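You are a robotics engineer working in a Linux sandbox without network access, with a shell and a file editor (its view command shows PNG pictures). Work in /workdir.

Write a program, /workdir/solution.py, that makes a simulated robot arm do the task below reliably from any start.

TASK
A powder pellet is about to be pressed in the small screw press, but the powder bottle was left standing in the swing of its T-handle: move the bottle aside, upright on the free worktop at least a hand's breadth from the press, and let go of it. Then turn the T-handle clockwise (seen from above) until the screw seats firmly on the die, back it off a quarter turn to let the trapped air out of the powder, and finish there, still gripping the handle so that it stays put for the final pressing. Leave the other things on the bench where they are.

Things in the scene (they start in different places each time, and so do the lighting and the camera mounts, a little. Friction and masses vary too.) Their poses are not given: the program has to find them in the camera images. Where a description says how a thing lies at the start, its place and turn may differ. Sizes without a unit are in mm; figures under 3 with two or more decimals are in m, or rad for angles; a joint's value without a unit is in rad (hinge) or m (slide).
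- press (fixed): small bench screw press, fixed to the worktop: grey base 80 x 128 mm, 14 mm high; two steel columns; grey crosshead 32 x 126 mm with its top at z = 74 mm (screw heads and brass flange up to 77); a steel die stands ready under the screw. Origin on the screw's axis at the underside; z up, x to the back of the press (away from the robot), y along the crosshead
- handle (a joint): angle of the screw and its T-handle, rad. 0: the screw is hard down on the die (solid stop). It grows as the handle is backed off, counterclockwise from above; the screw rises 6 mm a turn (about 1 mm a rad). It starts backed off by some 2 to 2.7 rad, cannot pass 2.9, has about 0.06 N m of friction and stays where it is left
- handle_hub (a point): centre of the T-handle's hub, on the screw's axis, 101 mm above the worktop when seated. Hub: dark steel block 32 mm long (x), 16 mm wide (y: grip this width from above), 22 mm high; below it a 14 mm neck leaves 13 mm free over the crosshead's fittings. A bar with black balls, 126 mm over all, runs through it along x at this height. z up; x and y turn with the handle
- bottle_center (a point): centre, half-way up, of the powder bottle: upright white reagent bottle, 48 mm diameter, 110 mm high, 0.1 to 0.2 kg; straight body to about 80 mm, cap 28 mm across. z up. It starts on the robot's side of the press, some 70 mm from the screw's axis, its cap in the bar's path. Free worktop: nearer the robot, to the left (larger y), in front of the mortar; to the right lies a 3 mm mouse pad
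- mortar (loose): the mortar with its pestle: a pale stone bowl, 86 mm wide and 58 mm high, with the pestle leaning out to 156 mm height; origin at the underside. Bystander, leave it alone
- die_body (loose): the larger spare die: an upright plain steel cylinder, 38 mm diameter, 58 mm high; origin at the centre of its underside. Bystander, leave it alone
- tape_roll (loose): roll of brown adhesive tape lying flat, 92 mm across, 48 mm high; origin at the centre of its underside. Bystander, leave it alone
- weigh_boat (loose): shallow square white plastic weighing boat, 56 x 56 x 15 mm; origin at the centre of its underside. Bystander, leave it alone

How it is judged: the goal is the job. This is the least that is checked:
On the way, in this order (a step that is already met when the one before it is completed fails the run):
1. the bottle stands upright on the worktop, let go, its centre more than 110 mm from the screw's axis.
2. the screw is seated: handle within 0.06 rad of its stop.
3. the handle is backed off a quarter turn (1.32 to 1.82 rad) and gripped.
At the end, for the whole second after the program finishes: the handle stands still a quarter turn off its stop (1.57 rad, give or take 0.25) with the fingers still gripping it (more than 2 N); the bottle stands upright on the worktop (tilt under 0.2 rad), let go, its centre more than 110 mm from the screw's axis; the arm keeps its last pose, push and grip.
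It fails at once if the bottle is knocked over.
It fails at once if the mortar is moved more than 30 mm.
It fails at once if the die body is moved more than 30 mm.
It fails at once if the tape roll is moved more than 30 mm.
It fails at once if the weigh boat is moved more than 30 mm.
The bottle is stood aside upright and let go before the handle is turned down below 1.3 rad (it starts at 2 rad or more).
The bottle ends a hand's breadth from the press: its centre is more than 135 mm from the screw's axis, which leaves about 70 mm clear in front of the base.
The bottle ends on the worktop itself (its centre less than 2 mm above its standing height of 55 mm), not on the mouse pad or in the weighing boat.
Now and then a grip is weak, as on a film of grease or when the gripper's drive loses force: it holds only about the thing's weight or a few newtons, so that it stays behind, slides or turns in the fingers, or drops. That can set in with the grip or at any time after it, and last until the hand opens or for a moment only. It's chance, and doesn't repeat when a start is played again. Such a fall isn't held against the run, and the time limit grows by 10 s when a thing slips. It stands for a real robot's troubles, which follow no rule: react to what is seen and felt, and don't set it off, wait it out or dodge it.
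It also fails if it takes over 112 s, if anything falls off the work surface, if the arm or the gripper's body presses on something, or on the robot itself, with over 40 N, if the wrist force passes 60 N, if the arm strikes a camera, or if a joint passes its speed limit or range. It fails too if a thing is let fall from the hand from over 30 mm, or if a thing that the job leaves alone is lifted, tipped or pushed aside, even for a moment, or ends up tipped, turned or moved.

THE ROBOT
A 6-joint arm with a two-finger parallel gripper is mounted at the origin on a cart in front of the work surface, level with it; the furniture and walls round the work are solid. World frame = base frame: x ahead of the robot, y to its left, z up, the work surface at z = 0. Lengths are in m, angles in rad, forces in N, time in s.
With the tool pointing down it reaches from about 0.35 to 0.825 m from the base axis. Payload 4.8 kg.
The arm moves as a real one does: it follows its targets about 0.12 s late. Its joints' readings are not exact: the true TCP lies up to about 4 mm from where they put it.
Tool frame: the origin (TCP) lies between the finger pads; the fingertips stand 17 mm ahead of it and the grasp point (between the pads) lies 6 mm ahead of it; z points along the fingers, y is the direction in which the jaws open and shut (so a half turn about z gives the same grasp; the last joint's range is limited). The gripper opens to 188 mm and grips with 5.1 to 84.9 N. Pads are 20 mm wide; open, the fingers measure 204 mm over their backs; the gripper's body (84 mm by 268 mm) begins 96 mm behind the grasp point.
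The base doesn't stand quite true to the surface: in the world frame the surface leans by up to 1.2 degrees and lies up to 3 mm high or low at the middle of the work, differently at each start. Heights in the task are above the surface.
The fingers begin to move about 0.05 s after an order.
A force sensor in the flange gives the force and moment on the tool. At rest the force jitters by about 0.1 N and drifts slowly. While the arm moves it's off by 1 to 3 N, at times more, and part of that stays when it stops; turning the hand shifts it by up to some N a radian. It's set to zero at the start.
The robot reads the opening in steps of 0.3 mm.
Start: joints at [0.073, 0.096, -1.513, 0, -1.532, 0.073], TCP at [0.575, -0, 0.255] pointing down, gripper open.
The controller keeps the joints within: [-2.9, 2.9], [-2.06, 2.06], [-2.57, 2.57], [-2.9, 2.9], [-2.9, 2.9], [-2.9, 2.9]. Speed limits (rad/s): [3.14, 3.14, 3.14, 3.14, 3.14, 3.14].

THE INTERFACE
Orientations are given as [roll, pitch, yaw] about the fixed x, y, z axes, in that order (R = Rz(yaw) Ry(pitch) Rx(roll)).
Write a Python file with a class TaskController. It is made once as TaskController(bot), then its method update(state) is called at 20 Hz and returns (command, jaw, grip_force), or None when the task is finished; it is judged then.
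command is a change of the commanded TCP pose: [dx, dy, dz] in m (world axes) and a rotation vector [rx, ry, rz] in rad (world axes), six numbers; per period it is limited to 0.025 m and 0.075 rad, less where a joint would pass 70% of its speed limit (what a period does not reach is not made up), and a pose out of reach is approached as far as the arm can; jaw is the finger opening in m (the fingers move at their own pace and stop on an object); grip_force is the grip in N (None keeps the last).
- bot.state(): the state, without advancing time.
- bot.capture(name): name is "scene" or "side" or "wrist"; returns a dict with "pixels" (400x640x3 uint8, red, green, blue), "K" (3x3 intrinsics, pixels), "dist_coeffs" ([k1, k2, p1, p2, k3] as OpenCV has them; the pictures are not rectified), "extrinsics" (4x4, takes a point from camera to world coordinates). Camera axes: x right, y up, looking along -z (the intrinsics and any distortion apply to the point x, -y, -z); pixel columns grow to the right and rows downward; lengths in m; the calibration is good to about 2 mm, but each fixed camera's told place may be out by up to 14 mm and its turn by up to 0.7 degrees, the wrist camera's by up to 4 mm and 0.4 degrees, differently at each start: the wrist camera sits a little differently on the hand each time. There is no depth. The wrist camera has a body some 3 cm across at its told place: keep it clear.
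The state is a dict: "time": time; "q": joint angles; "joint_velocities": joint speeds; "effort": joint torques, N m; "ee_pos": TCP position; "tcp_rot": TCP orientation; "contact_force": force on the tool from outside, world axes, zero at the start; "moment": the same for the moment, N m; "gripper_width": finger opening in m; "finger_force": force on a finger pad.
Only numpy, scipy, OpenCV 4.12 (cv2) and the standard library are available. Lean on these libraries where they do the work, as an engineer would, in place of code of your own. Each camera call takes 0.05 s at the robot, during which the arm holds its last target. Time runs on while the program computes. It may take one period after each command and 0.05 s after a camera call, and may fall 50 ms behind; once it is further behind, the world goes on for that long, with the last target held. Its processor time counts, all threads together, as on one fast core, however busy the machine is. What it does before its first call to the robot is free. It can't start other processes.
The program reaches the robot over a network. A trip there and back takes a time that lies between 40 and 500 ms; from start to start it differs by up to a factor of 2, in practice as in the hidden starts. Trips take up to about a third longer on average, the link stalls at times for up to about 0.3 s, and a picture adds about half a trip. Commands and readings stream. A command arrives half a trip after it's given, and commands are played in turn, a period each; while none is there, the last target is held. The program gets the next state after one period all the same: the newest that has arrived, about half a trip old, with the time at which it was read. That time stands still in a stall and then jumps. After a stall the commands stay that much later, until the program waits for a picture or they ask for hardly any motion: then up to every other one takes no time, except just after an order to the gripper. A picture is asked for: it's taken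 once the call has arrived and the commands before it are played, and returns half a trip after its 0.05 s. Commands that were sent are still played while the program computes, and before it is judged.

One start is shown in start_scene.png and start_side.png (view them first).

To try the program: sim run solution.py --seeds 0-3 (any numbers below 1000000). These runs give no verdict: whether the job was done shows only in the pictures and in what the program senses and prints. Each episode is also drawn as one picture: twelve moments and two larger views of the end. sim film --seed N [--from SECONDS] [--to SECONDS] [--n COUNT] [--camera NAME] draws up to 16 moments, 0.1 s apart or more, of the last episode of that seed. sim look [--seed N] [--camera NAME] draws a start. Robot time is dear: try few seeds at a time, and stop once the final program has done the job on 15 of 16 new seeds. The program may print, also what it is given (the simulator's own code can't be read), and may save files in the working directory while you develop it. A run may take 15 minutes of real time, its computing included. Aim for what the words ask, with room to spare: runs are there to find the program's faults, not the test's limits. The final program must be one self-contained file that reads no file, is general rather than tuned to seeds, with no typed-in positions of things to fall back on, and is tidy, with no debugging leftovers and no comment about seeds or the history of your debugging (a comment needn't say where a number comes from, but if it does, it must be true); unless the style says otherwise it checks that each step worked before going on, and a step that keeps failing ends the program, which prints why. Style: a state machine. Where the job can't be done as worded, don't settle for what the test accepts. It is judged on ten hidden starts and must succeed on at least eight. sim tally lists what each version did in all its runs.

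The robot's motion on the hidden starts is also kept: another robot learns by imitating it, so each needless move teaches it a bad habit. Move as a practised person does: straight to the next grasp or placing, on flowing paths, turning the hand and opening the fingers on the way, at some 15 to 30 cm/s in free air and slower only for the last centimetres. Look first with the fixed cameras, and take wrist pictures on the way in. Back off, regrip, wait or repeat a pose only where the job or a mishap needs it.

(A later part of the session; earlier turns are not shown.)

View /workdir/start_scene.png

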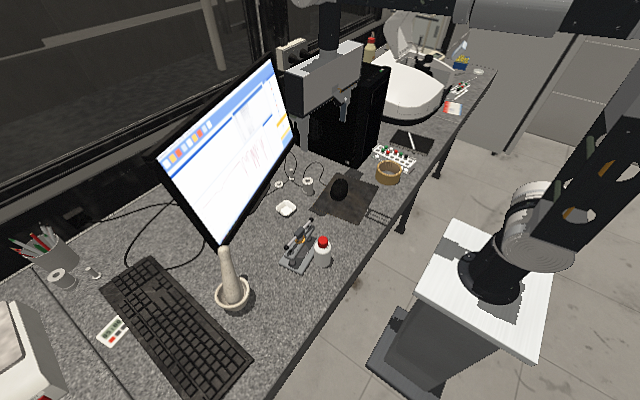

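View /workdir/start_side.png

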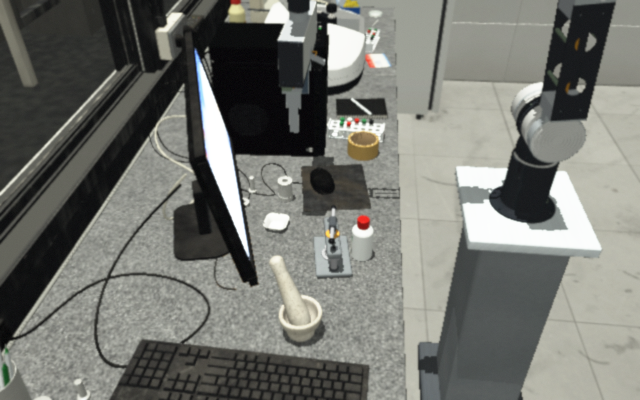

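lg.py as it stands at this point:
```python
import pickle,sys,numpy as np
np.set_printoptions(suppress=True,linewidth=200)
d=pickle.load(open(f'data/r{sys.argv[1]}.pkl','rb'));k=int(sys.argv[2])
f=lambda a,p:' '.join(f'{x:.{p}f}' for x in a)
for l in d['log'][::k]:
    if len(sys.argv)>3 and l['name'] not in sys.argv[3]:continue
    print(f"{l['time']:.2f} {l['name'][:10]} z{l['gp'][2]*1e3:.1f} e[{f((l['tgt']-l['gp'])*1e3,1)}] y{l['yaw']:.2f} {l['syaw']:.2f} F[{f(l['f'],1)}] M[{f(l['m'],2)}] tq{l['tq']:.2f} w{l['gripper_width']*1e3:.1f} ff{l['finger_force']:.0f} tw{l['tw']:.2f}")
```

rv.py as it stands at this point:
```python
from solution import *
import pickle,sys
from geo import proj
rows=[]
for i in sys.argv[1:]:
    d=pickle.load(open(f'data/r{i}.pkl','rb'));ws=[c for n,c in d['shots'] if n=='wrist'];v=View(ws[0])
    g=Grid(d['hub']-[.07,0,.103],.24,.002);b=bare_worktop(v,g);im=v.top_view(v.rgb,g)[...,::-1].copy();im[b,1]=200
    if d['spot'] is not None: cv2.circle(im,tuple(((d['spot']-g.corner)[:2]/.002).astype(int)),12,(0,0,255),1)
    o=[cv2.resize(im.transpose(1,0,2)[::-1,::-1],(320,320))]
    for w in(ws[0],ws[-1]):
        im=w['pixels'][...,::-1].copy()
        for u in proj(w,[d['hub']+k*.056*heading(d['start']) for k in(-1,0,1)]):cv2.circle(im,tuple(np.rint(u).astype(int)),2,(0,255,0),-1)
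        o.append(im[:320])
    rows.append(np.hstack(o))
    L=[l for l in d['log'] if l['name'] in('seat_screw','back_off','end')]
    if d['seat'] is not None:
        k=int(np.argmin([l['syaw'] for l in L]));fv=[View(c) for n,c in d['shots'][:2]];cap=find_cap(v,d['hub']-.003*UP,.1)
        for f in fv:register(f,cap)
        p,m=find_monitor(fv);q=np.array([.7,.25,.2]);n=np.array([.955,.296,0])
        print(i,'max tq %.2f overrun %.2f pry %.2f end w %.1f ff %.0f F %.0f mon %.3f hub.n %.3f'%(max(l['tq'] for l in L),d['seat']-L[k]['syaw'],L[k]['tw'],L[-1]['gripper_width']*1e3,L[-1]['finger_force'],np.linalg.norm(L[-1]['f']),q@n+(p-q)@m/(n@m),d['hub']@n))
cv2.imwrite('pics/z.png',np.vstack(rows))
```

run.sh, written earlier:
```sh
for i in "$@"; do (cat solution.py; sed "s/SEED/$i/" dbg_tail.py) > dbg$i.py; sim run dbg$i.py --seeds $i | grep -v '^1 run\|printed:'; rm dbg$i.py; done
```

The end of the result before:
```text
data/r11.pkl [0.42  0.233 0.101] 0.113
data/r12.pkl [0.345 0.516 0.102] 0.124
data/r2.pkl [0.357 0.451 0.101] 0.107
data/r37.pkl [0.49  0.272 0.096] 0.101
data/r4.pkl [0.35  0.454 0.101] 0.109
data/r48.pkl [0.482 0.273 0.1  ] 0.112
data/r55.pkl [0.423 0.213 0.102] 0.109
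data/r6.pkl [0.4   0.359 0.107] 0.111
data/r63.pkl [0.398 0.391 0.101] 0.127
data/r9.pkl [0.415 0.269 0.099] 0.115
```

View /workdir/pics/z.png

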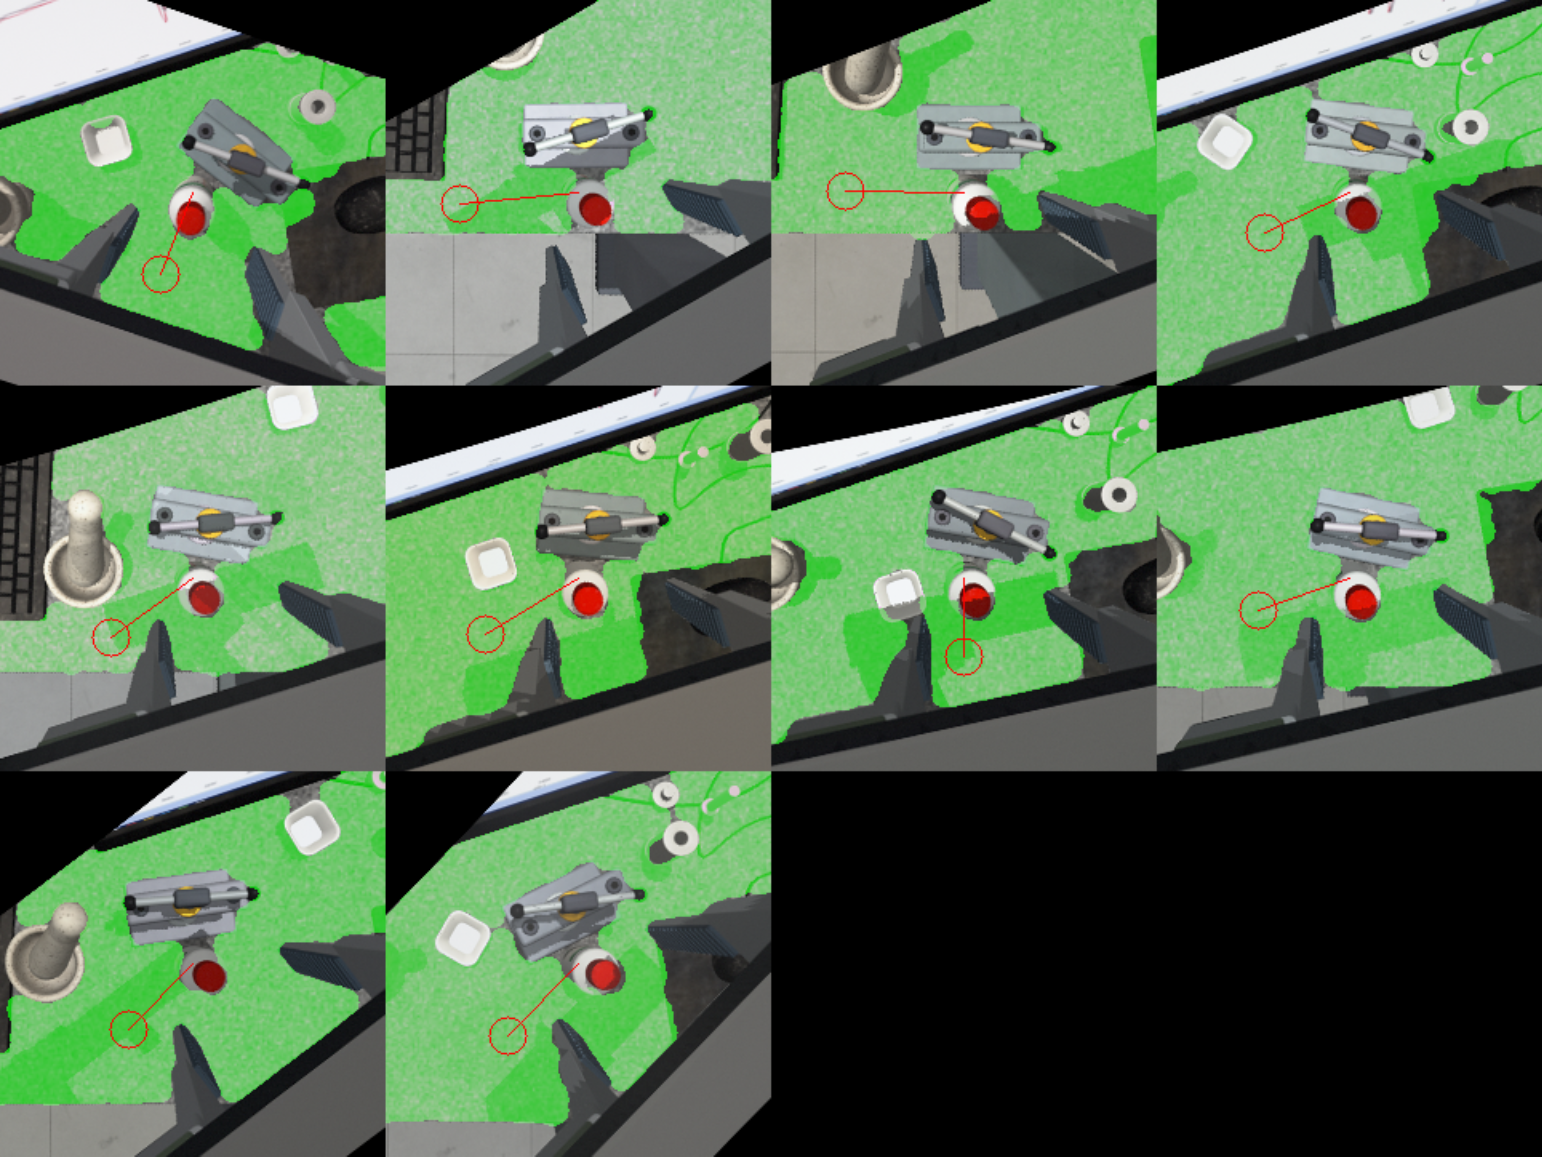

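```bash
cd /workdir; sed -n '1,75p' solution.py; sed -n '/    def turn/,$p' solution.py; awk 'length>100' solution.py; sim run solution.py --seeds 100-103
```

```text
"""Stand the powder bottle aside, seat the press screw and back it off a quarter turn.

The fixed cameras find the bottle and the monitor; wrist pictures on the way in give
the exact cap and T-handle. The seat is felt as torque about the screw. The gripper's
long body can swing into the monitor, so the hand leans away from it where it must.
"""
from collections import Counter
from itertools import combinations, product

import cv2
import numpy as np
from scipy import ndimage
from scipy.interpolate import BPoly
from scipy.optimize import least_squares
from scipy.spatial.transform import Rotation

PERIOD = 0.05
UP = np.array([0.0, 0.0, 1.0])

# Things (m).
BOTTLE_RADIUS = 0.024
CAP_WIDTH = 0.028
CAP_HEIGHT = 0.100              # middle of the cap above the worktop
HUB_WIDTH = 0.016
HUB_SIDE = 0.017                # the flat of its side, between the rounded edges
HUB_HEIGHT = 0.103              # with the screw backed off as it starts
BALL_RADIUS = 0.007
BALL_SPACING = 0.112
FLANGE_HEIGHT = 0.077
BASE = (0.040, 0.064, 0.014)    # half depth, half length, top
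CROSSHEAD = (0.016, 0.063, 0.074)
SCREW_RISE = 0.006 / (2 * np.pi)
SEATED_BAR = -np.pi / 4         # rad from the press's x axis; tells where to slow down

# Gripper (m, tool frame). FINGER is measured from the pad, HOUSING from the grasp point.
GRASP_POINT = np.array([0.0, 0.0, 0.006])
SENSOR = np.array([0.0, 0.0, -0.21])
PRY_LEVER = 0.016               # opening gained per radian that the hub twists in the pads
FINGER = np.array([(side * x, y, z) for side in (-1, 1) for x, y, z in (
    (0.018, -0.008, 0.011), (0.018, 0.016, 0.011), (0.03, -0.008, -0.06), (0.03, 0.03, -0.06))])
HOUSING = np.array(list(product((-0.027, 0.027), (-0.134, 0.134), (-0.112, -0.22))))

# Motion (m, rad, s).
START_TCP = np.array([0.575, 0.0, 0.255])
TOP_SPEED = 0.30
CARRY_SPEED = 0.18
TOP_TURN_RATE = 1.35
ACCELERATION = 0.9
TURN_ACCELERATION = 3.5
SEATING_RATE = 0.22
TOUCH_SPEED = 0.009
LOOK_DISTANCE = 0.08
LIFT = 0.023                    # more than the fingers overlap the cap: a slip drops clear
ASIDE = 0.165
MAX_LEAN = 0.3

# Gripping (m, N, N m).
JAW_LOOKING = 0.08
CAP_GRASP = 0.006               # grasp point above the middle of the cap
HUB_GRASP = -0.001              # and above the middle of the hub
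GIVE = 0.0002                   # m/s of yielding per newton while turning
CAP_OPENINGS = (0.025, 0.030)   # less means its rounded rim, more the bottle's shoulder
BOTTLE_GRIP = 15.0
HANDLE_GRIP = 25.0
TOUCH_FORCE = 3.5
BUMP_FORCE = 12.0
SEAT_TORQUE = 0.28
MAX_VISITS = 5


class Failure(Exception):
    """A step cannot be done; the message says why."""


def heading(angle):
    def turn(self, goal, slow_from=None, until=lambda: False):
        """Turn the gripped hub, following the thread and yielding to side loads.

        Returns "reached", "felt" (when `until` came true) or "slipped".
        """
        sense, rate, weak = np.sign(goal - self.yaw), 0.0, 0
        while (left := sense * (goal - self.yaw)) > 1e-6:
            limit = min(TOP_TURN_RATE, np.sqrt(2 * TURN_ACCELERATION * left))
            if slow_from is not None:
                brake = max(0.0, sense * (slow_from - self.yaw))
                limit = min(limit, np.sqrt(SEATING_RATE ** 2 + TURN_ACCELERATION * brake))
            ahead = self.swing.rotation(self.yaw + sense * 0.06) * self.rotation.inv()
            limit = min(limit, TOP_TURN_RATE * 0.06 / ahead.magnitude())
            rate = min(rate + TURN_ACCELERATION * PERIOD, limit)
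            step = sense * min(rate * PERIOD, left)
            load = self.force()
            self.yaw += step
            self.rotation = self.swing.rotation(self.yaw)
            self.target = (self.target + SCREW_RISE * step * UP
                           + GIVE * PERIOD * (load - load.clip(-5, 5)))
            yield
            if until():
                return "felt"
            if self.hub_in_hand() and self.squeezing():
                weak, self.bar = 0, self.sensed_yaw()
            elif self.seat_angle is not None and self.sensed_yaw() < self.seat_angle:
                weak = 0  # Against the seat the hub pries the pads apart; that is no slip.
            elif (weak := weak + 1) > 3:
                return "slipped"
        return "reached"

    # ---- states

    def survey(self):
        self.fixed_views = {camera: self.look(camera) for camera in ("side", "scene")}
        found = find_bottle_at_press(list(self.fixed_views.values()))
        if found is None:
            print("The fixed cameras show no bottle by the press.")
            yield
            return self.survey
        # Turned a little to the left, the fingers hide less of the free worktop.
        self.cap, self.yaw = found[0], found[1] + 0.4
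        return self.approach_bottle

    def approach_bottle(self):
        self.jaw = JAW_LOOKING
        above = self.cap + LOOK_DISTANCE * UP
        rise = max(0.0, above[2] - self.target[2])
        yield from self.glide([self.target + rise * UP, above], hand_rotation(self.yaw))
        view = self.look("wrist")
        if self.spot is None:
            return self.reach_cap if self.plan(view) else self.approach_bottle
        cap = find_cap(view, self.cap, 0.15)
        if cap is None or not self.standing_at(cap):
            self.cap = find_cap(self.look("side"), self.cap, 0.15)
            if self.cap is None:
                raise Failure("the bottle is no longer seen on the bench")
            print("The bottle is not seen standing.")
            return self.approach_bottle
        self.cap = cap
        if np.linalg.norm(cap - self.spot) < 0.012:
            return self.approach_handle
        return self.reach_cap

    def plan(self, view):
        """Measure the scene from above the bottle; False if something is not seen."""
        handle = find_handle(view, self.cap + (HUB_HEIGHT - CAP_HEIGHT) * UP, 0.1)
        if handle is None:
            print("The T-handle is not seen.")
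            return False
        self.hub, self.bar = handle
        cap = find_cap(view, np.r_[self.cap[:2], self.hub[2] + CAP_HEIGHT - HUB_HEIGHT], 0.06)
        if cap is None:
            print("The cap is not seen.")
            return False
        self.cap, self.start_angle = cap, self.bar
        self.first_sighting = self.hub, self.rotation
        for fixed in self.fixed_views.values():
            register(fixed, cap)
        monitor = find_monitor(list(self.fixed_views.values()))
        if monitor is None:
            raise Failure("the monitor is not seen, so the hand's swing cannot be kept off it")
        self.swing = Swing(self.hub, monitor)
        press_yaw = find_press_yaw(view, self.hub - HUB_HEIGHT * UP)
        self.expected_seat = press_yaw + SEATED_BAR
        finger = FINGER + [0, JAW_LOOKING / 2, 0]
        fingers = [self.target + self.rotation.apply(finger * [1, side, 1]) for side in (-1, 1)]
        self.spot = choose_spot(view, cap, self.hub, press_yaw, fingers)
        if self.spot is None:
            print("No free worktop is seen.")
        return self.spot is not None

    def reach_cap(self):
        self.jaw = CAP_WIDTH + 0.024
        self.tare()
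        grasp = self.cap + self.cap_grasp
        if (yield from self.glide([grasp + 0.05 * UP, grasp], until=self.bumped)):
            print("The fingers met something on the way to the cap.")
            return self.approach_bottle
        return self.grip_cap

    def grip_cap(self):
        firm = yield from self.close(BOTTLE_GRIP)
        opening = self.sensed["gripper_width"]
        misfit = np.sign(opening - np.clip(opening, *CAP_OPENINGS))
        if firm and misfit == 0:
            return self.carry_bottle
        print(f"No firm grip on the cap (opening {1000 * opening:.0f} mm).")
        around_cap = self.cap_in_hand()
        yield from self.let_go(CAP_WIDTH + 0.024)
        correction = 0.003 * misfit * UP
        self.cap_grasp = self.cap_grasp + correction
        if not around_cap:
            return self.approach_bottle
        yield from self.glide([self.target + correction])
        return self.grip_cap

    def carry_bottle(self):
        start, end = self.target + LIFT * UP, self.spot + self.cap_grasp + LIFT * UP
        low = self.spot + self.cap_grasp + 0.002 * UP

        def lost():
            return not self.cap_in_hand()

        def landed():
            nearly_down = self.grasp_point()[2] < low[2] + 0.008
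            return self.force()[2] > (TOUCH_FORCE if nearly_down else BUMP_FORCE)

        yield from self.glide([start] * 4 + [end] * 3 + [low], until=lost, speed=CARRY_SPEED)
        self.tare()
        while not (lost() or landed()):
            if self.target[2] < low[2] - 0.022:
                raise Failure("the bottle does not meet the worktop")
            self.target = self.target - TOUCH_SPEED * PERIOD * UP
            yield
        if lost():
            print("The bottle slipped out of the fingers.")
            self.cap = np.r_[self.grasp_point()[:2], self.cap[2]]
            return self.approach_bottle
        self.target = np.r_[low[:2], min(self.grasp_point()[2], low[2] + 0.003) + 0.002]
        self.cap = self.spot
        yield from self.let_go(CAP_WIDTH + 0.02)
        return self.approach_handle

    def approach_handle(self):
        self.jaw, self.yaw = JAW_LOOKING, self.bar
        rotation = self.swing.rotation(self.yaw)
        above = self.hub - LOOK_DISTANCE * rotation.apply(UP)
        clear = np.r_[self.target[:2], above[2]]
        yield from self.glide([clear, clear, above], rotation)
        view = self.look("wrist")
        if find_cap(view, self.cap, 0.015) is None and not self.standing_at(self.cap):
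            print("The bottle is not where it was put.")
            return self.approach_bottle
        handle = find_handle(view, self.hub, 0.03)
        if handle is None:
            print("The T-handle is not seen.")
            return self.approach_handle
        hub, bar = handle
        if self.first_sighting is not None:
            self.hub = fuse_sightings(*self.first_sighting, hub, rotation)
            self.first_sighting = None
        self.yaw = self.bar = nearest_half_turn(bar, self.bar)
        self.jaw = HUB_WIDTH + 0.022
        self.tare()
        grasp = self.hub + HUB_GRASP * UP
        if (yield from self.glide([grasp], self.swing.rotation(self.yaw), self.bumped)):
            print("The hand met something on the way to the hub.")
            return self.approach_handle
        return self.grip_handle

    def grip_handle(self):
        if (yield from self.close(HANDLE_GRIP)) and self.hub_in_hand():
            return self.seat_screw if self.seat_angle is None else self.back_off
        if self.hub_in_hand():
            return self.regrip_handle
        print("The fingers missed the hub.")
        yield from self.let_go(HUB_WIDTH + 0.03)
        return self.approach_handle

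    def regrip_handle(self):
        print("The hub is not firmly held; taking hold again.")
        yield from self.let_go(HUB_WIDTH + 0.03)
        # Closing squares the hub to the pads again, provided the hand is short of the seat.
        self.yaw = max(self.yaw, self.expected_seat + 0.08)
        yield from self.glide([self.target], self.swing.rotation(self.yaw))
        return self.grip_handle

    def seat_screw(self):
        expected, history = self.expected_seat, []

        def seated():
            # The sensor drifts as the hand turns, so only a sudden rise of torque counts;
            # away from the expected angle the hub must pry the firm grip open as well.
            yaw, torque = self.sensed_yaw(), self.torque()
            history.append((yaw, torque))
            before = next((t for y, t in reversed(history) if y > yaw + 0.08), history[0][1])
            sudden = torque - before > SEAT_TORQUE and yaw < expected + 0.12
            pried = torque > SEAT_TORQUE and self.hub_twist() > 0.1
            return self.squeezing() and (sudden or pried)

        outcome = yield from self.turn(self.start_angle - 3.2, expected + 0.05, seated)
        if outcome == "slipped":
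            return self.regrip_handle
        if outcome == "reached":
            raise Failure("the screw does not seat within its travel")
        stop = self.sensed_yaw() + max(0.0, self.hub_twist())
        if self.start_angle - stop < 1.8:
            print("The handle is stiff before its seat.")
            return self.regrip_handle
        self.seat_angle = self.bar = stop
        return self.back_off

    def back_off(self):
        goal = self.seat_angle + np.pi / 2
        if (yield from self.turn(goal)) == "slipped":
            return self.regrip_handle
        if not (yield from self.wait_for(lambda: abs(self.sensed_yaw() - goal) < 0.02)):
            print("The hand has not come round.")
            return self.back_off
        if not (self.hub_in_hand() and self.squeezing()):
            return self.regrip_handle
        print(f"Done: bottle {1000 * np.hypot(*(self.cap - self.hub)[:2]):.0f} mm from the screw,"
              f" seated after {self.start_angle - self.seat_angle:.2f} rad,"
              f" backed off {self.sensed_yaw() - self.seat_angle:.2f} rad.")
        return None
seed 100: ran (28.73 s, 0.07 s of it while the program computed)
  peaks (forces smoothed over 0.04 s; joint_speed as a share of its limit): {'wrist_N': 22.43, 'joint_speed': 0.56}
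  printed:
    The hand has not come round.
    The hand has not come round.
    The hand has not come round.
    The hand has not come round.
    The hand has not come round.
    Stopped: the step back_off keeps failing
seed 101: ran (16.8 s, 0.07 s of it while the program computed)
  peaks (forces smoothed over 0.04 s; joint_speed as a share of its limit): {'wrist_N': 17.6, 'joint_speed': 0.43}
  printed:
    Done: bottle 167 mm from the screw, seated after 2.66 rad, backed off 1.55 rad.
seed 102: ran (22.32 s, 0.07 s of it while the program computed)
  peaks (forces smoothed over 0.04 s; joint_speed as a share of its limit): {'wrist_N': 20.42, 'joint_speed': 0.54}
  printed:
    No firm grip on the cap (opening 45 mm).
    Done: bottle 164 mm from the screw, seated after 2.68 rad, backed off 1.55 rad.
seed 103: ran (18.57 s, 0.07 s of it while the program computed)
  peaks (forces smoothed over 0.04 s; joint_speed as a share of its limit): {'wrist_N': 27.69, 'joint_speed': 0.43}
  printed:
    Done: bottle 168 mm from the screw, seated after 2.47 rad, backed off 1.55 rad.
seed 100 drawn, picture: /workdir/pics/film_34_100.png
seed 101 drawn, picture: /workdir/pics/film_34_101.png
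seed 102 drawn, picture: /workdir/pics/film_34_102.png
seed 103 drawn, picture: /workdir/pics/film_34_103.png
4 run
```

```bash
cd /workdir; sim film --seed 102 --from 4.2 --to 9.7 --n 12 --camera wrist > /tmp/o; cp $(grep -o '/workdir.*png' /tmp/o) pics/z2.png; sed -i 's/- goal) < 0.02/- goal) < 0.07/' solution.py; bash run.sh 102; python3 lg.py 102 2 grip_cap,carry_bottle | head -50;python3 rv.py 102
```

View /workdir/pics/z2.png

View /workdir/pics/z.png

```text
seed 102: ran (22.12 s, 0.06 s of it while the program computed)
  peaks (forces smoothed over 0.04 s; joint_speed as a share of its limit): {'wrist_N': 21.95, 'joint_speed': 0.54}
    No firm grip on the cap (opening 45 mm).
    Done: bottle 164 mm from the screw, seated after 2.68 rad, backed off 1.52 rad.
    hub [0.4979 0.2449 0.0996] end-hub [ 0.      0.     -0.0005] spot [0.38  0.358 0.097] py -0.16 seat-py -0.758 lean 0.00
seed 102 drawn, picture: /workdir/pics/film_35_102.png
4.26 grip_cap z161.0 e[-0.6 5.2 -57.8] y0.29 0.29 F[-0.5 1.1 1.9] M[-0.01 -0.01 0.00] tq0.00 w52.0 ff0 tw2.25
4.36 grip_cap z148.3 e[-0.1 3.4 -45.1] y0.29 0.29 F[1.1 0.2 0.6] M[-0.02 0.01 -0.00] tq-0.00 w52.0 ff0 tw2.25
4.46 grip_cap z136.0 e[0.2 1.9 -32.8] y0.29 0.29 F[-0.1 -0.5 -1.9] M[0.04 0.02 -0.01] tq-0.01 w52.0 ff0 tw2.25
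4.52 grip_cap z131.9 e[0.7 1.8 -28.7] y0.29 0.29 F[0.2 -0.4 1.0] M[-0.02 0.01 -0.00] tq-0.00 w52.0 ff0 tw2.25
4.66 grip_cap z117.1 e[0.3 0.6 -13.9] y0.29 0.29 F[-0.4 0.1 -1.0] M[0.01 -0.01 0.00] tq0.00 w52.0 ff0 tw2.25
4.72 grip_cap z111.3 e[0.5 0.5 -8.0] y0.29 0.29 F[0.3 -0.8 -1.0] M[0.00 0.00 -0.00] tq-0.00 w52.0 ff0 tw2.25
4.86 grip_cap z104.9 e[0.3 0.2 -1.7] y0.29 0.29 F[-0.1 0.8 3.8] M[-0.18 -0.03 -0.01] tq-0.01 w45.3 ff15 tw1.83
7.80 grip_cap z176.3 e[-1.1 1.9 -70.1] y0.29 0.29 F[-0.1 -0.7 1.6] M[-0.01 -0.01 0.00] tq0.00 w53.3 ff0 tw2.33
7.90 grip_cap z165.8 e[-1.4 0.7 -59.6] y0.29 0.29 F[0.4 0.4 0.8] M[0.01 0.01 0.00] tq0.00 w52.3 ff0 tw2.27
8.01 grip_cap z149.0 e[-0.7 0.3 -42.8] y0.29 0.29 F[-0.3 -0.2 0.6] M[0.01 0.01 0.00] tq0.00 w52.0 ff0 tw2.25
8.10 grip_cap z134.4 e[-0.2 0.1 -28.2] y0.29 0.29 F[-0.7 0.2 -0.8] M[0.00 0.00 0.00] tq0.00 w52.0 ff0 tw2.25
8.19 grip_cap z121.6 e[0.1 0.1 -15.4] y0.29 0.29 F[0.5 0.2 0.6] M[0.01 0.00 0.01] tq0.01 w52.0 ff0 tw2.25
8.30 grip_cap z111.2 e[0.3 0.1 -5.0] y0.29 0.29 F[0.1 0.5 0.5] M[-0.00 0.01 0.00] tq0.00 w52.0 ff0 tw2.25
8.38 grip_cap z107.9 e[0.3 0.1 -1.7] y0.29 0.29 F[0.3 -0.2 0.4] M[0.00 0.00 0.00] tq0.00 w45.3 ff0 tw1.83
8.51 grip_cap z107.3 e[-0.3 -0.3 -1.1] y0.29 0.29 F[-0.4 -0.7 1.4] M[0.00 0.05 0.00] tq0.00 w26.3 ff15 tw0.64
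8.60 carry_bott z107.3 e[-0.2 -0.2 1.6] y0.29 0.29 F[-0.3 -0.1 1.2] M[0.00 0.02 0.00] tq0.00 w26.3 ff15 tw0.64
8.71 carry_bott z107.2 e[-0.1 -0.1 9.0] y0.29 0.29 F[-0.4 0.1 2.4] M[0.02 -0.01 0.00] tq0.00 w26.3 ff15 tw0.64
8.81 carry_bott z107.2 e[-1.3 2.2 19.4] y0.29 0.29 F[-0.2 -0.1 3.5] M[-0.02 0.02 0.01] tq0.01 w26.3 ff15 tw0.64
8.90 carry_bott z107.2 e[-7.7 14.6 21.5] y0.29 0.29 F[-0.6 -0.3 4.2] M[-0.03 0.02 0.00] tq0.00 w26.3 ff15 tw0.64
9.00 carry_bott z107.2 e[-15.0 29.0 21.8] y0.29 0.29 F[-0.4 -0.2 4.8] M[-0.03 0.02 -0.00] tq-0.00 w26.3 ff15 tw0.64
9.08 carry_bott z107.2 e[-22.9 44.4 21.8] y0.29 0.29 F[-0.5 -0.6 4.9] M[-0.03 0.02 0.00] tq0.00 w26.3 ff15 tw0.64
9.21 carry_bott z107.2 e[-30.9 60.0 21.6] y0.29 0.29 F[-0.3 -0.5 4.5] M[0.00 -0.04 0.00] tq0.00 w26.3 ff15 tw0.64
9.31 carry_bott z108.4 e[-36.6 76.2 19.9] y0.29 0.29 F[-0.7 0.7 -2.9] M[0.00 0.01 0.00] tq0.01 w26.3 ff15 tw0.64
9.40 carry_bott z117.4 e[-40.9 90.8 9.8] y0.29 0.29 F[-2.6 -1.6 -0.7] M[-0.24 0.25 0.01] tq0.01 w26.3 ff15 tw0.64
9.51 carry_bott z125.2 e[-45.3 91.4 -2.1] y0.29 0.29 F[2.4 -3.9 0.4] M[-0.29 -0.26 0.01] tq-0.00 w26.3 ff15 tw0.64
9.60 carry_bott z127.9 e[-40.3 77.5 -13.9] y0.29 0.29 F[0.4 -0.7 -1.7] M[-0.08 -0.07 0.01] tq0.01 w26.3 ff15 tw0.64
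9.68 carry_bott z130.5 e[-34.3 64.0 -21.6] y0.29 0.29 F[1.0 -0.9 0.7] M[-0.05 -0.02 0.01] tq0.01 w26.3 ff15 tw0.64
9.77 carry_bott z131.1 e[-27.6 50.9 -23.3] y0.29 0.29 F[0.0 0.0 0.0] M[0.00 0.00 0.00] tq0.00 w26.3 ff15 tw0.64
9.91 carry_bott z130.8 e[-16.0 29.4 -23.9] y0.29 0.30 F[1.8 -0.4 -1.2] M[0.02 0.01 -0.01] tq-0.00 w26.3 ff15 tw0.64
9.99 carry_bott z130.0 e[-9.2 17.4 -24.0] y0.29 0.30 F[1.2 0.3 0.6] M[0.03 -0.01 -0.00] tq-0.00 w26.3 ff15 tw0.64
10.10 carry_bott z126.1 e[-1.8 3.9 -21.0] y0.29 0.30 F[-0.2 2.1 0.6] M[0.13 0.15 0.01] tq0.01 w26.3 ff15 tw0.64
10.19 carry_bott z120.6 e[-0.8 -1.4 -16.4] y0.29 0.30 F[-0.3 1.0 -0.3] M[0.10 0.11 -0.01] tq-0.01 w26.3 ff15 tw0.64
10.31 carry_bott z113.9 e[-1.0 -2.3 -10.6] y0.29 0.30 F[0.0 -0.2 -1.0] M[-0.00 -0.01 0.01] tq0.01 w26.3 ff15 tw0.64
10.40 carry_bott z110.6 e[-0.2 -1.5 -8.2] y0.29 0.29 F[1.1 0.1 -0.6] M[-0.01 0.01 0.00] tq0.00 w26.3 ff15 tw0.64
10.48 carry_bott z109.0 e[0.0 -1.3 -7.6] y0.29 0.29 F[0.7 0.2 0.1] M[0.03 0.01 0.00] tq0.00 w26.3 ff15 tw0.64
10.59 carry_bott z108.4 e[0.0 -1.0 2.0] y0.29 0.29 F[1.2 -0.0 5.4] M[-0.03 0.04 0.00] tq0.00 w26.3 ff15 tw0.64
10.70 carry_bott z108.3 e[0.1 -1.0 2.1] y0.29 0.29 F[0.4 0.2 10.0] M[0.04 0.09 -0.00] tq-0.00 w26.3 ff15 tw0.64
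10.78 carry_bott z108.3 e[0.1 -1.0 2.1] y0.29 0.29 F[0.5 0.1 12.3] M[0.10 0.15 0.00] tq0.00 w26.3 ff16 tw0.64
10.91 carry_bott z108.2 e[0.0 -1.0 2.1] y0.29 0.29 F[-0.5 0.2 16.9] M[0.07 0.33 0.00] tq0.00 w26.3 ff17 tw0.64
11.01 carry_bott z108.2 e[0.0 -1.0 2.2] y0.29 0.30 F[-1.3 -0.6 20.7] M[-0.09 0.60 0.01] tq0.01 w26.3 ff18 tw0.64
11.10 carry_bott z108.2 e[-0.1 -1.1 2.2] y0.29 0.30 F[-2.3 -1.4 24.3] M[-0.21 0.81 0.01] tq0.01 w26.3 ff18 tw0.64
102 max tq 1.10 overrun 0.13 pry 0.12 end w 16.7 ff 25 F 18 mon 0.730 hub.n 0.548
```

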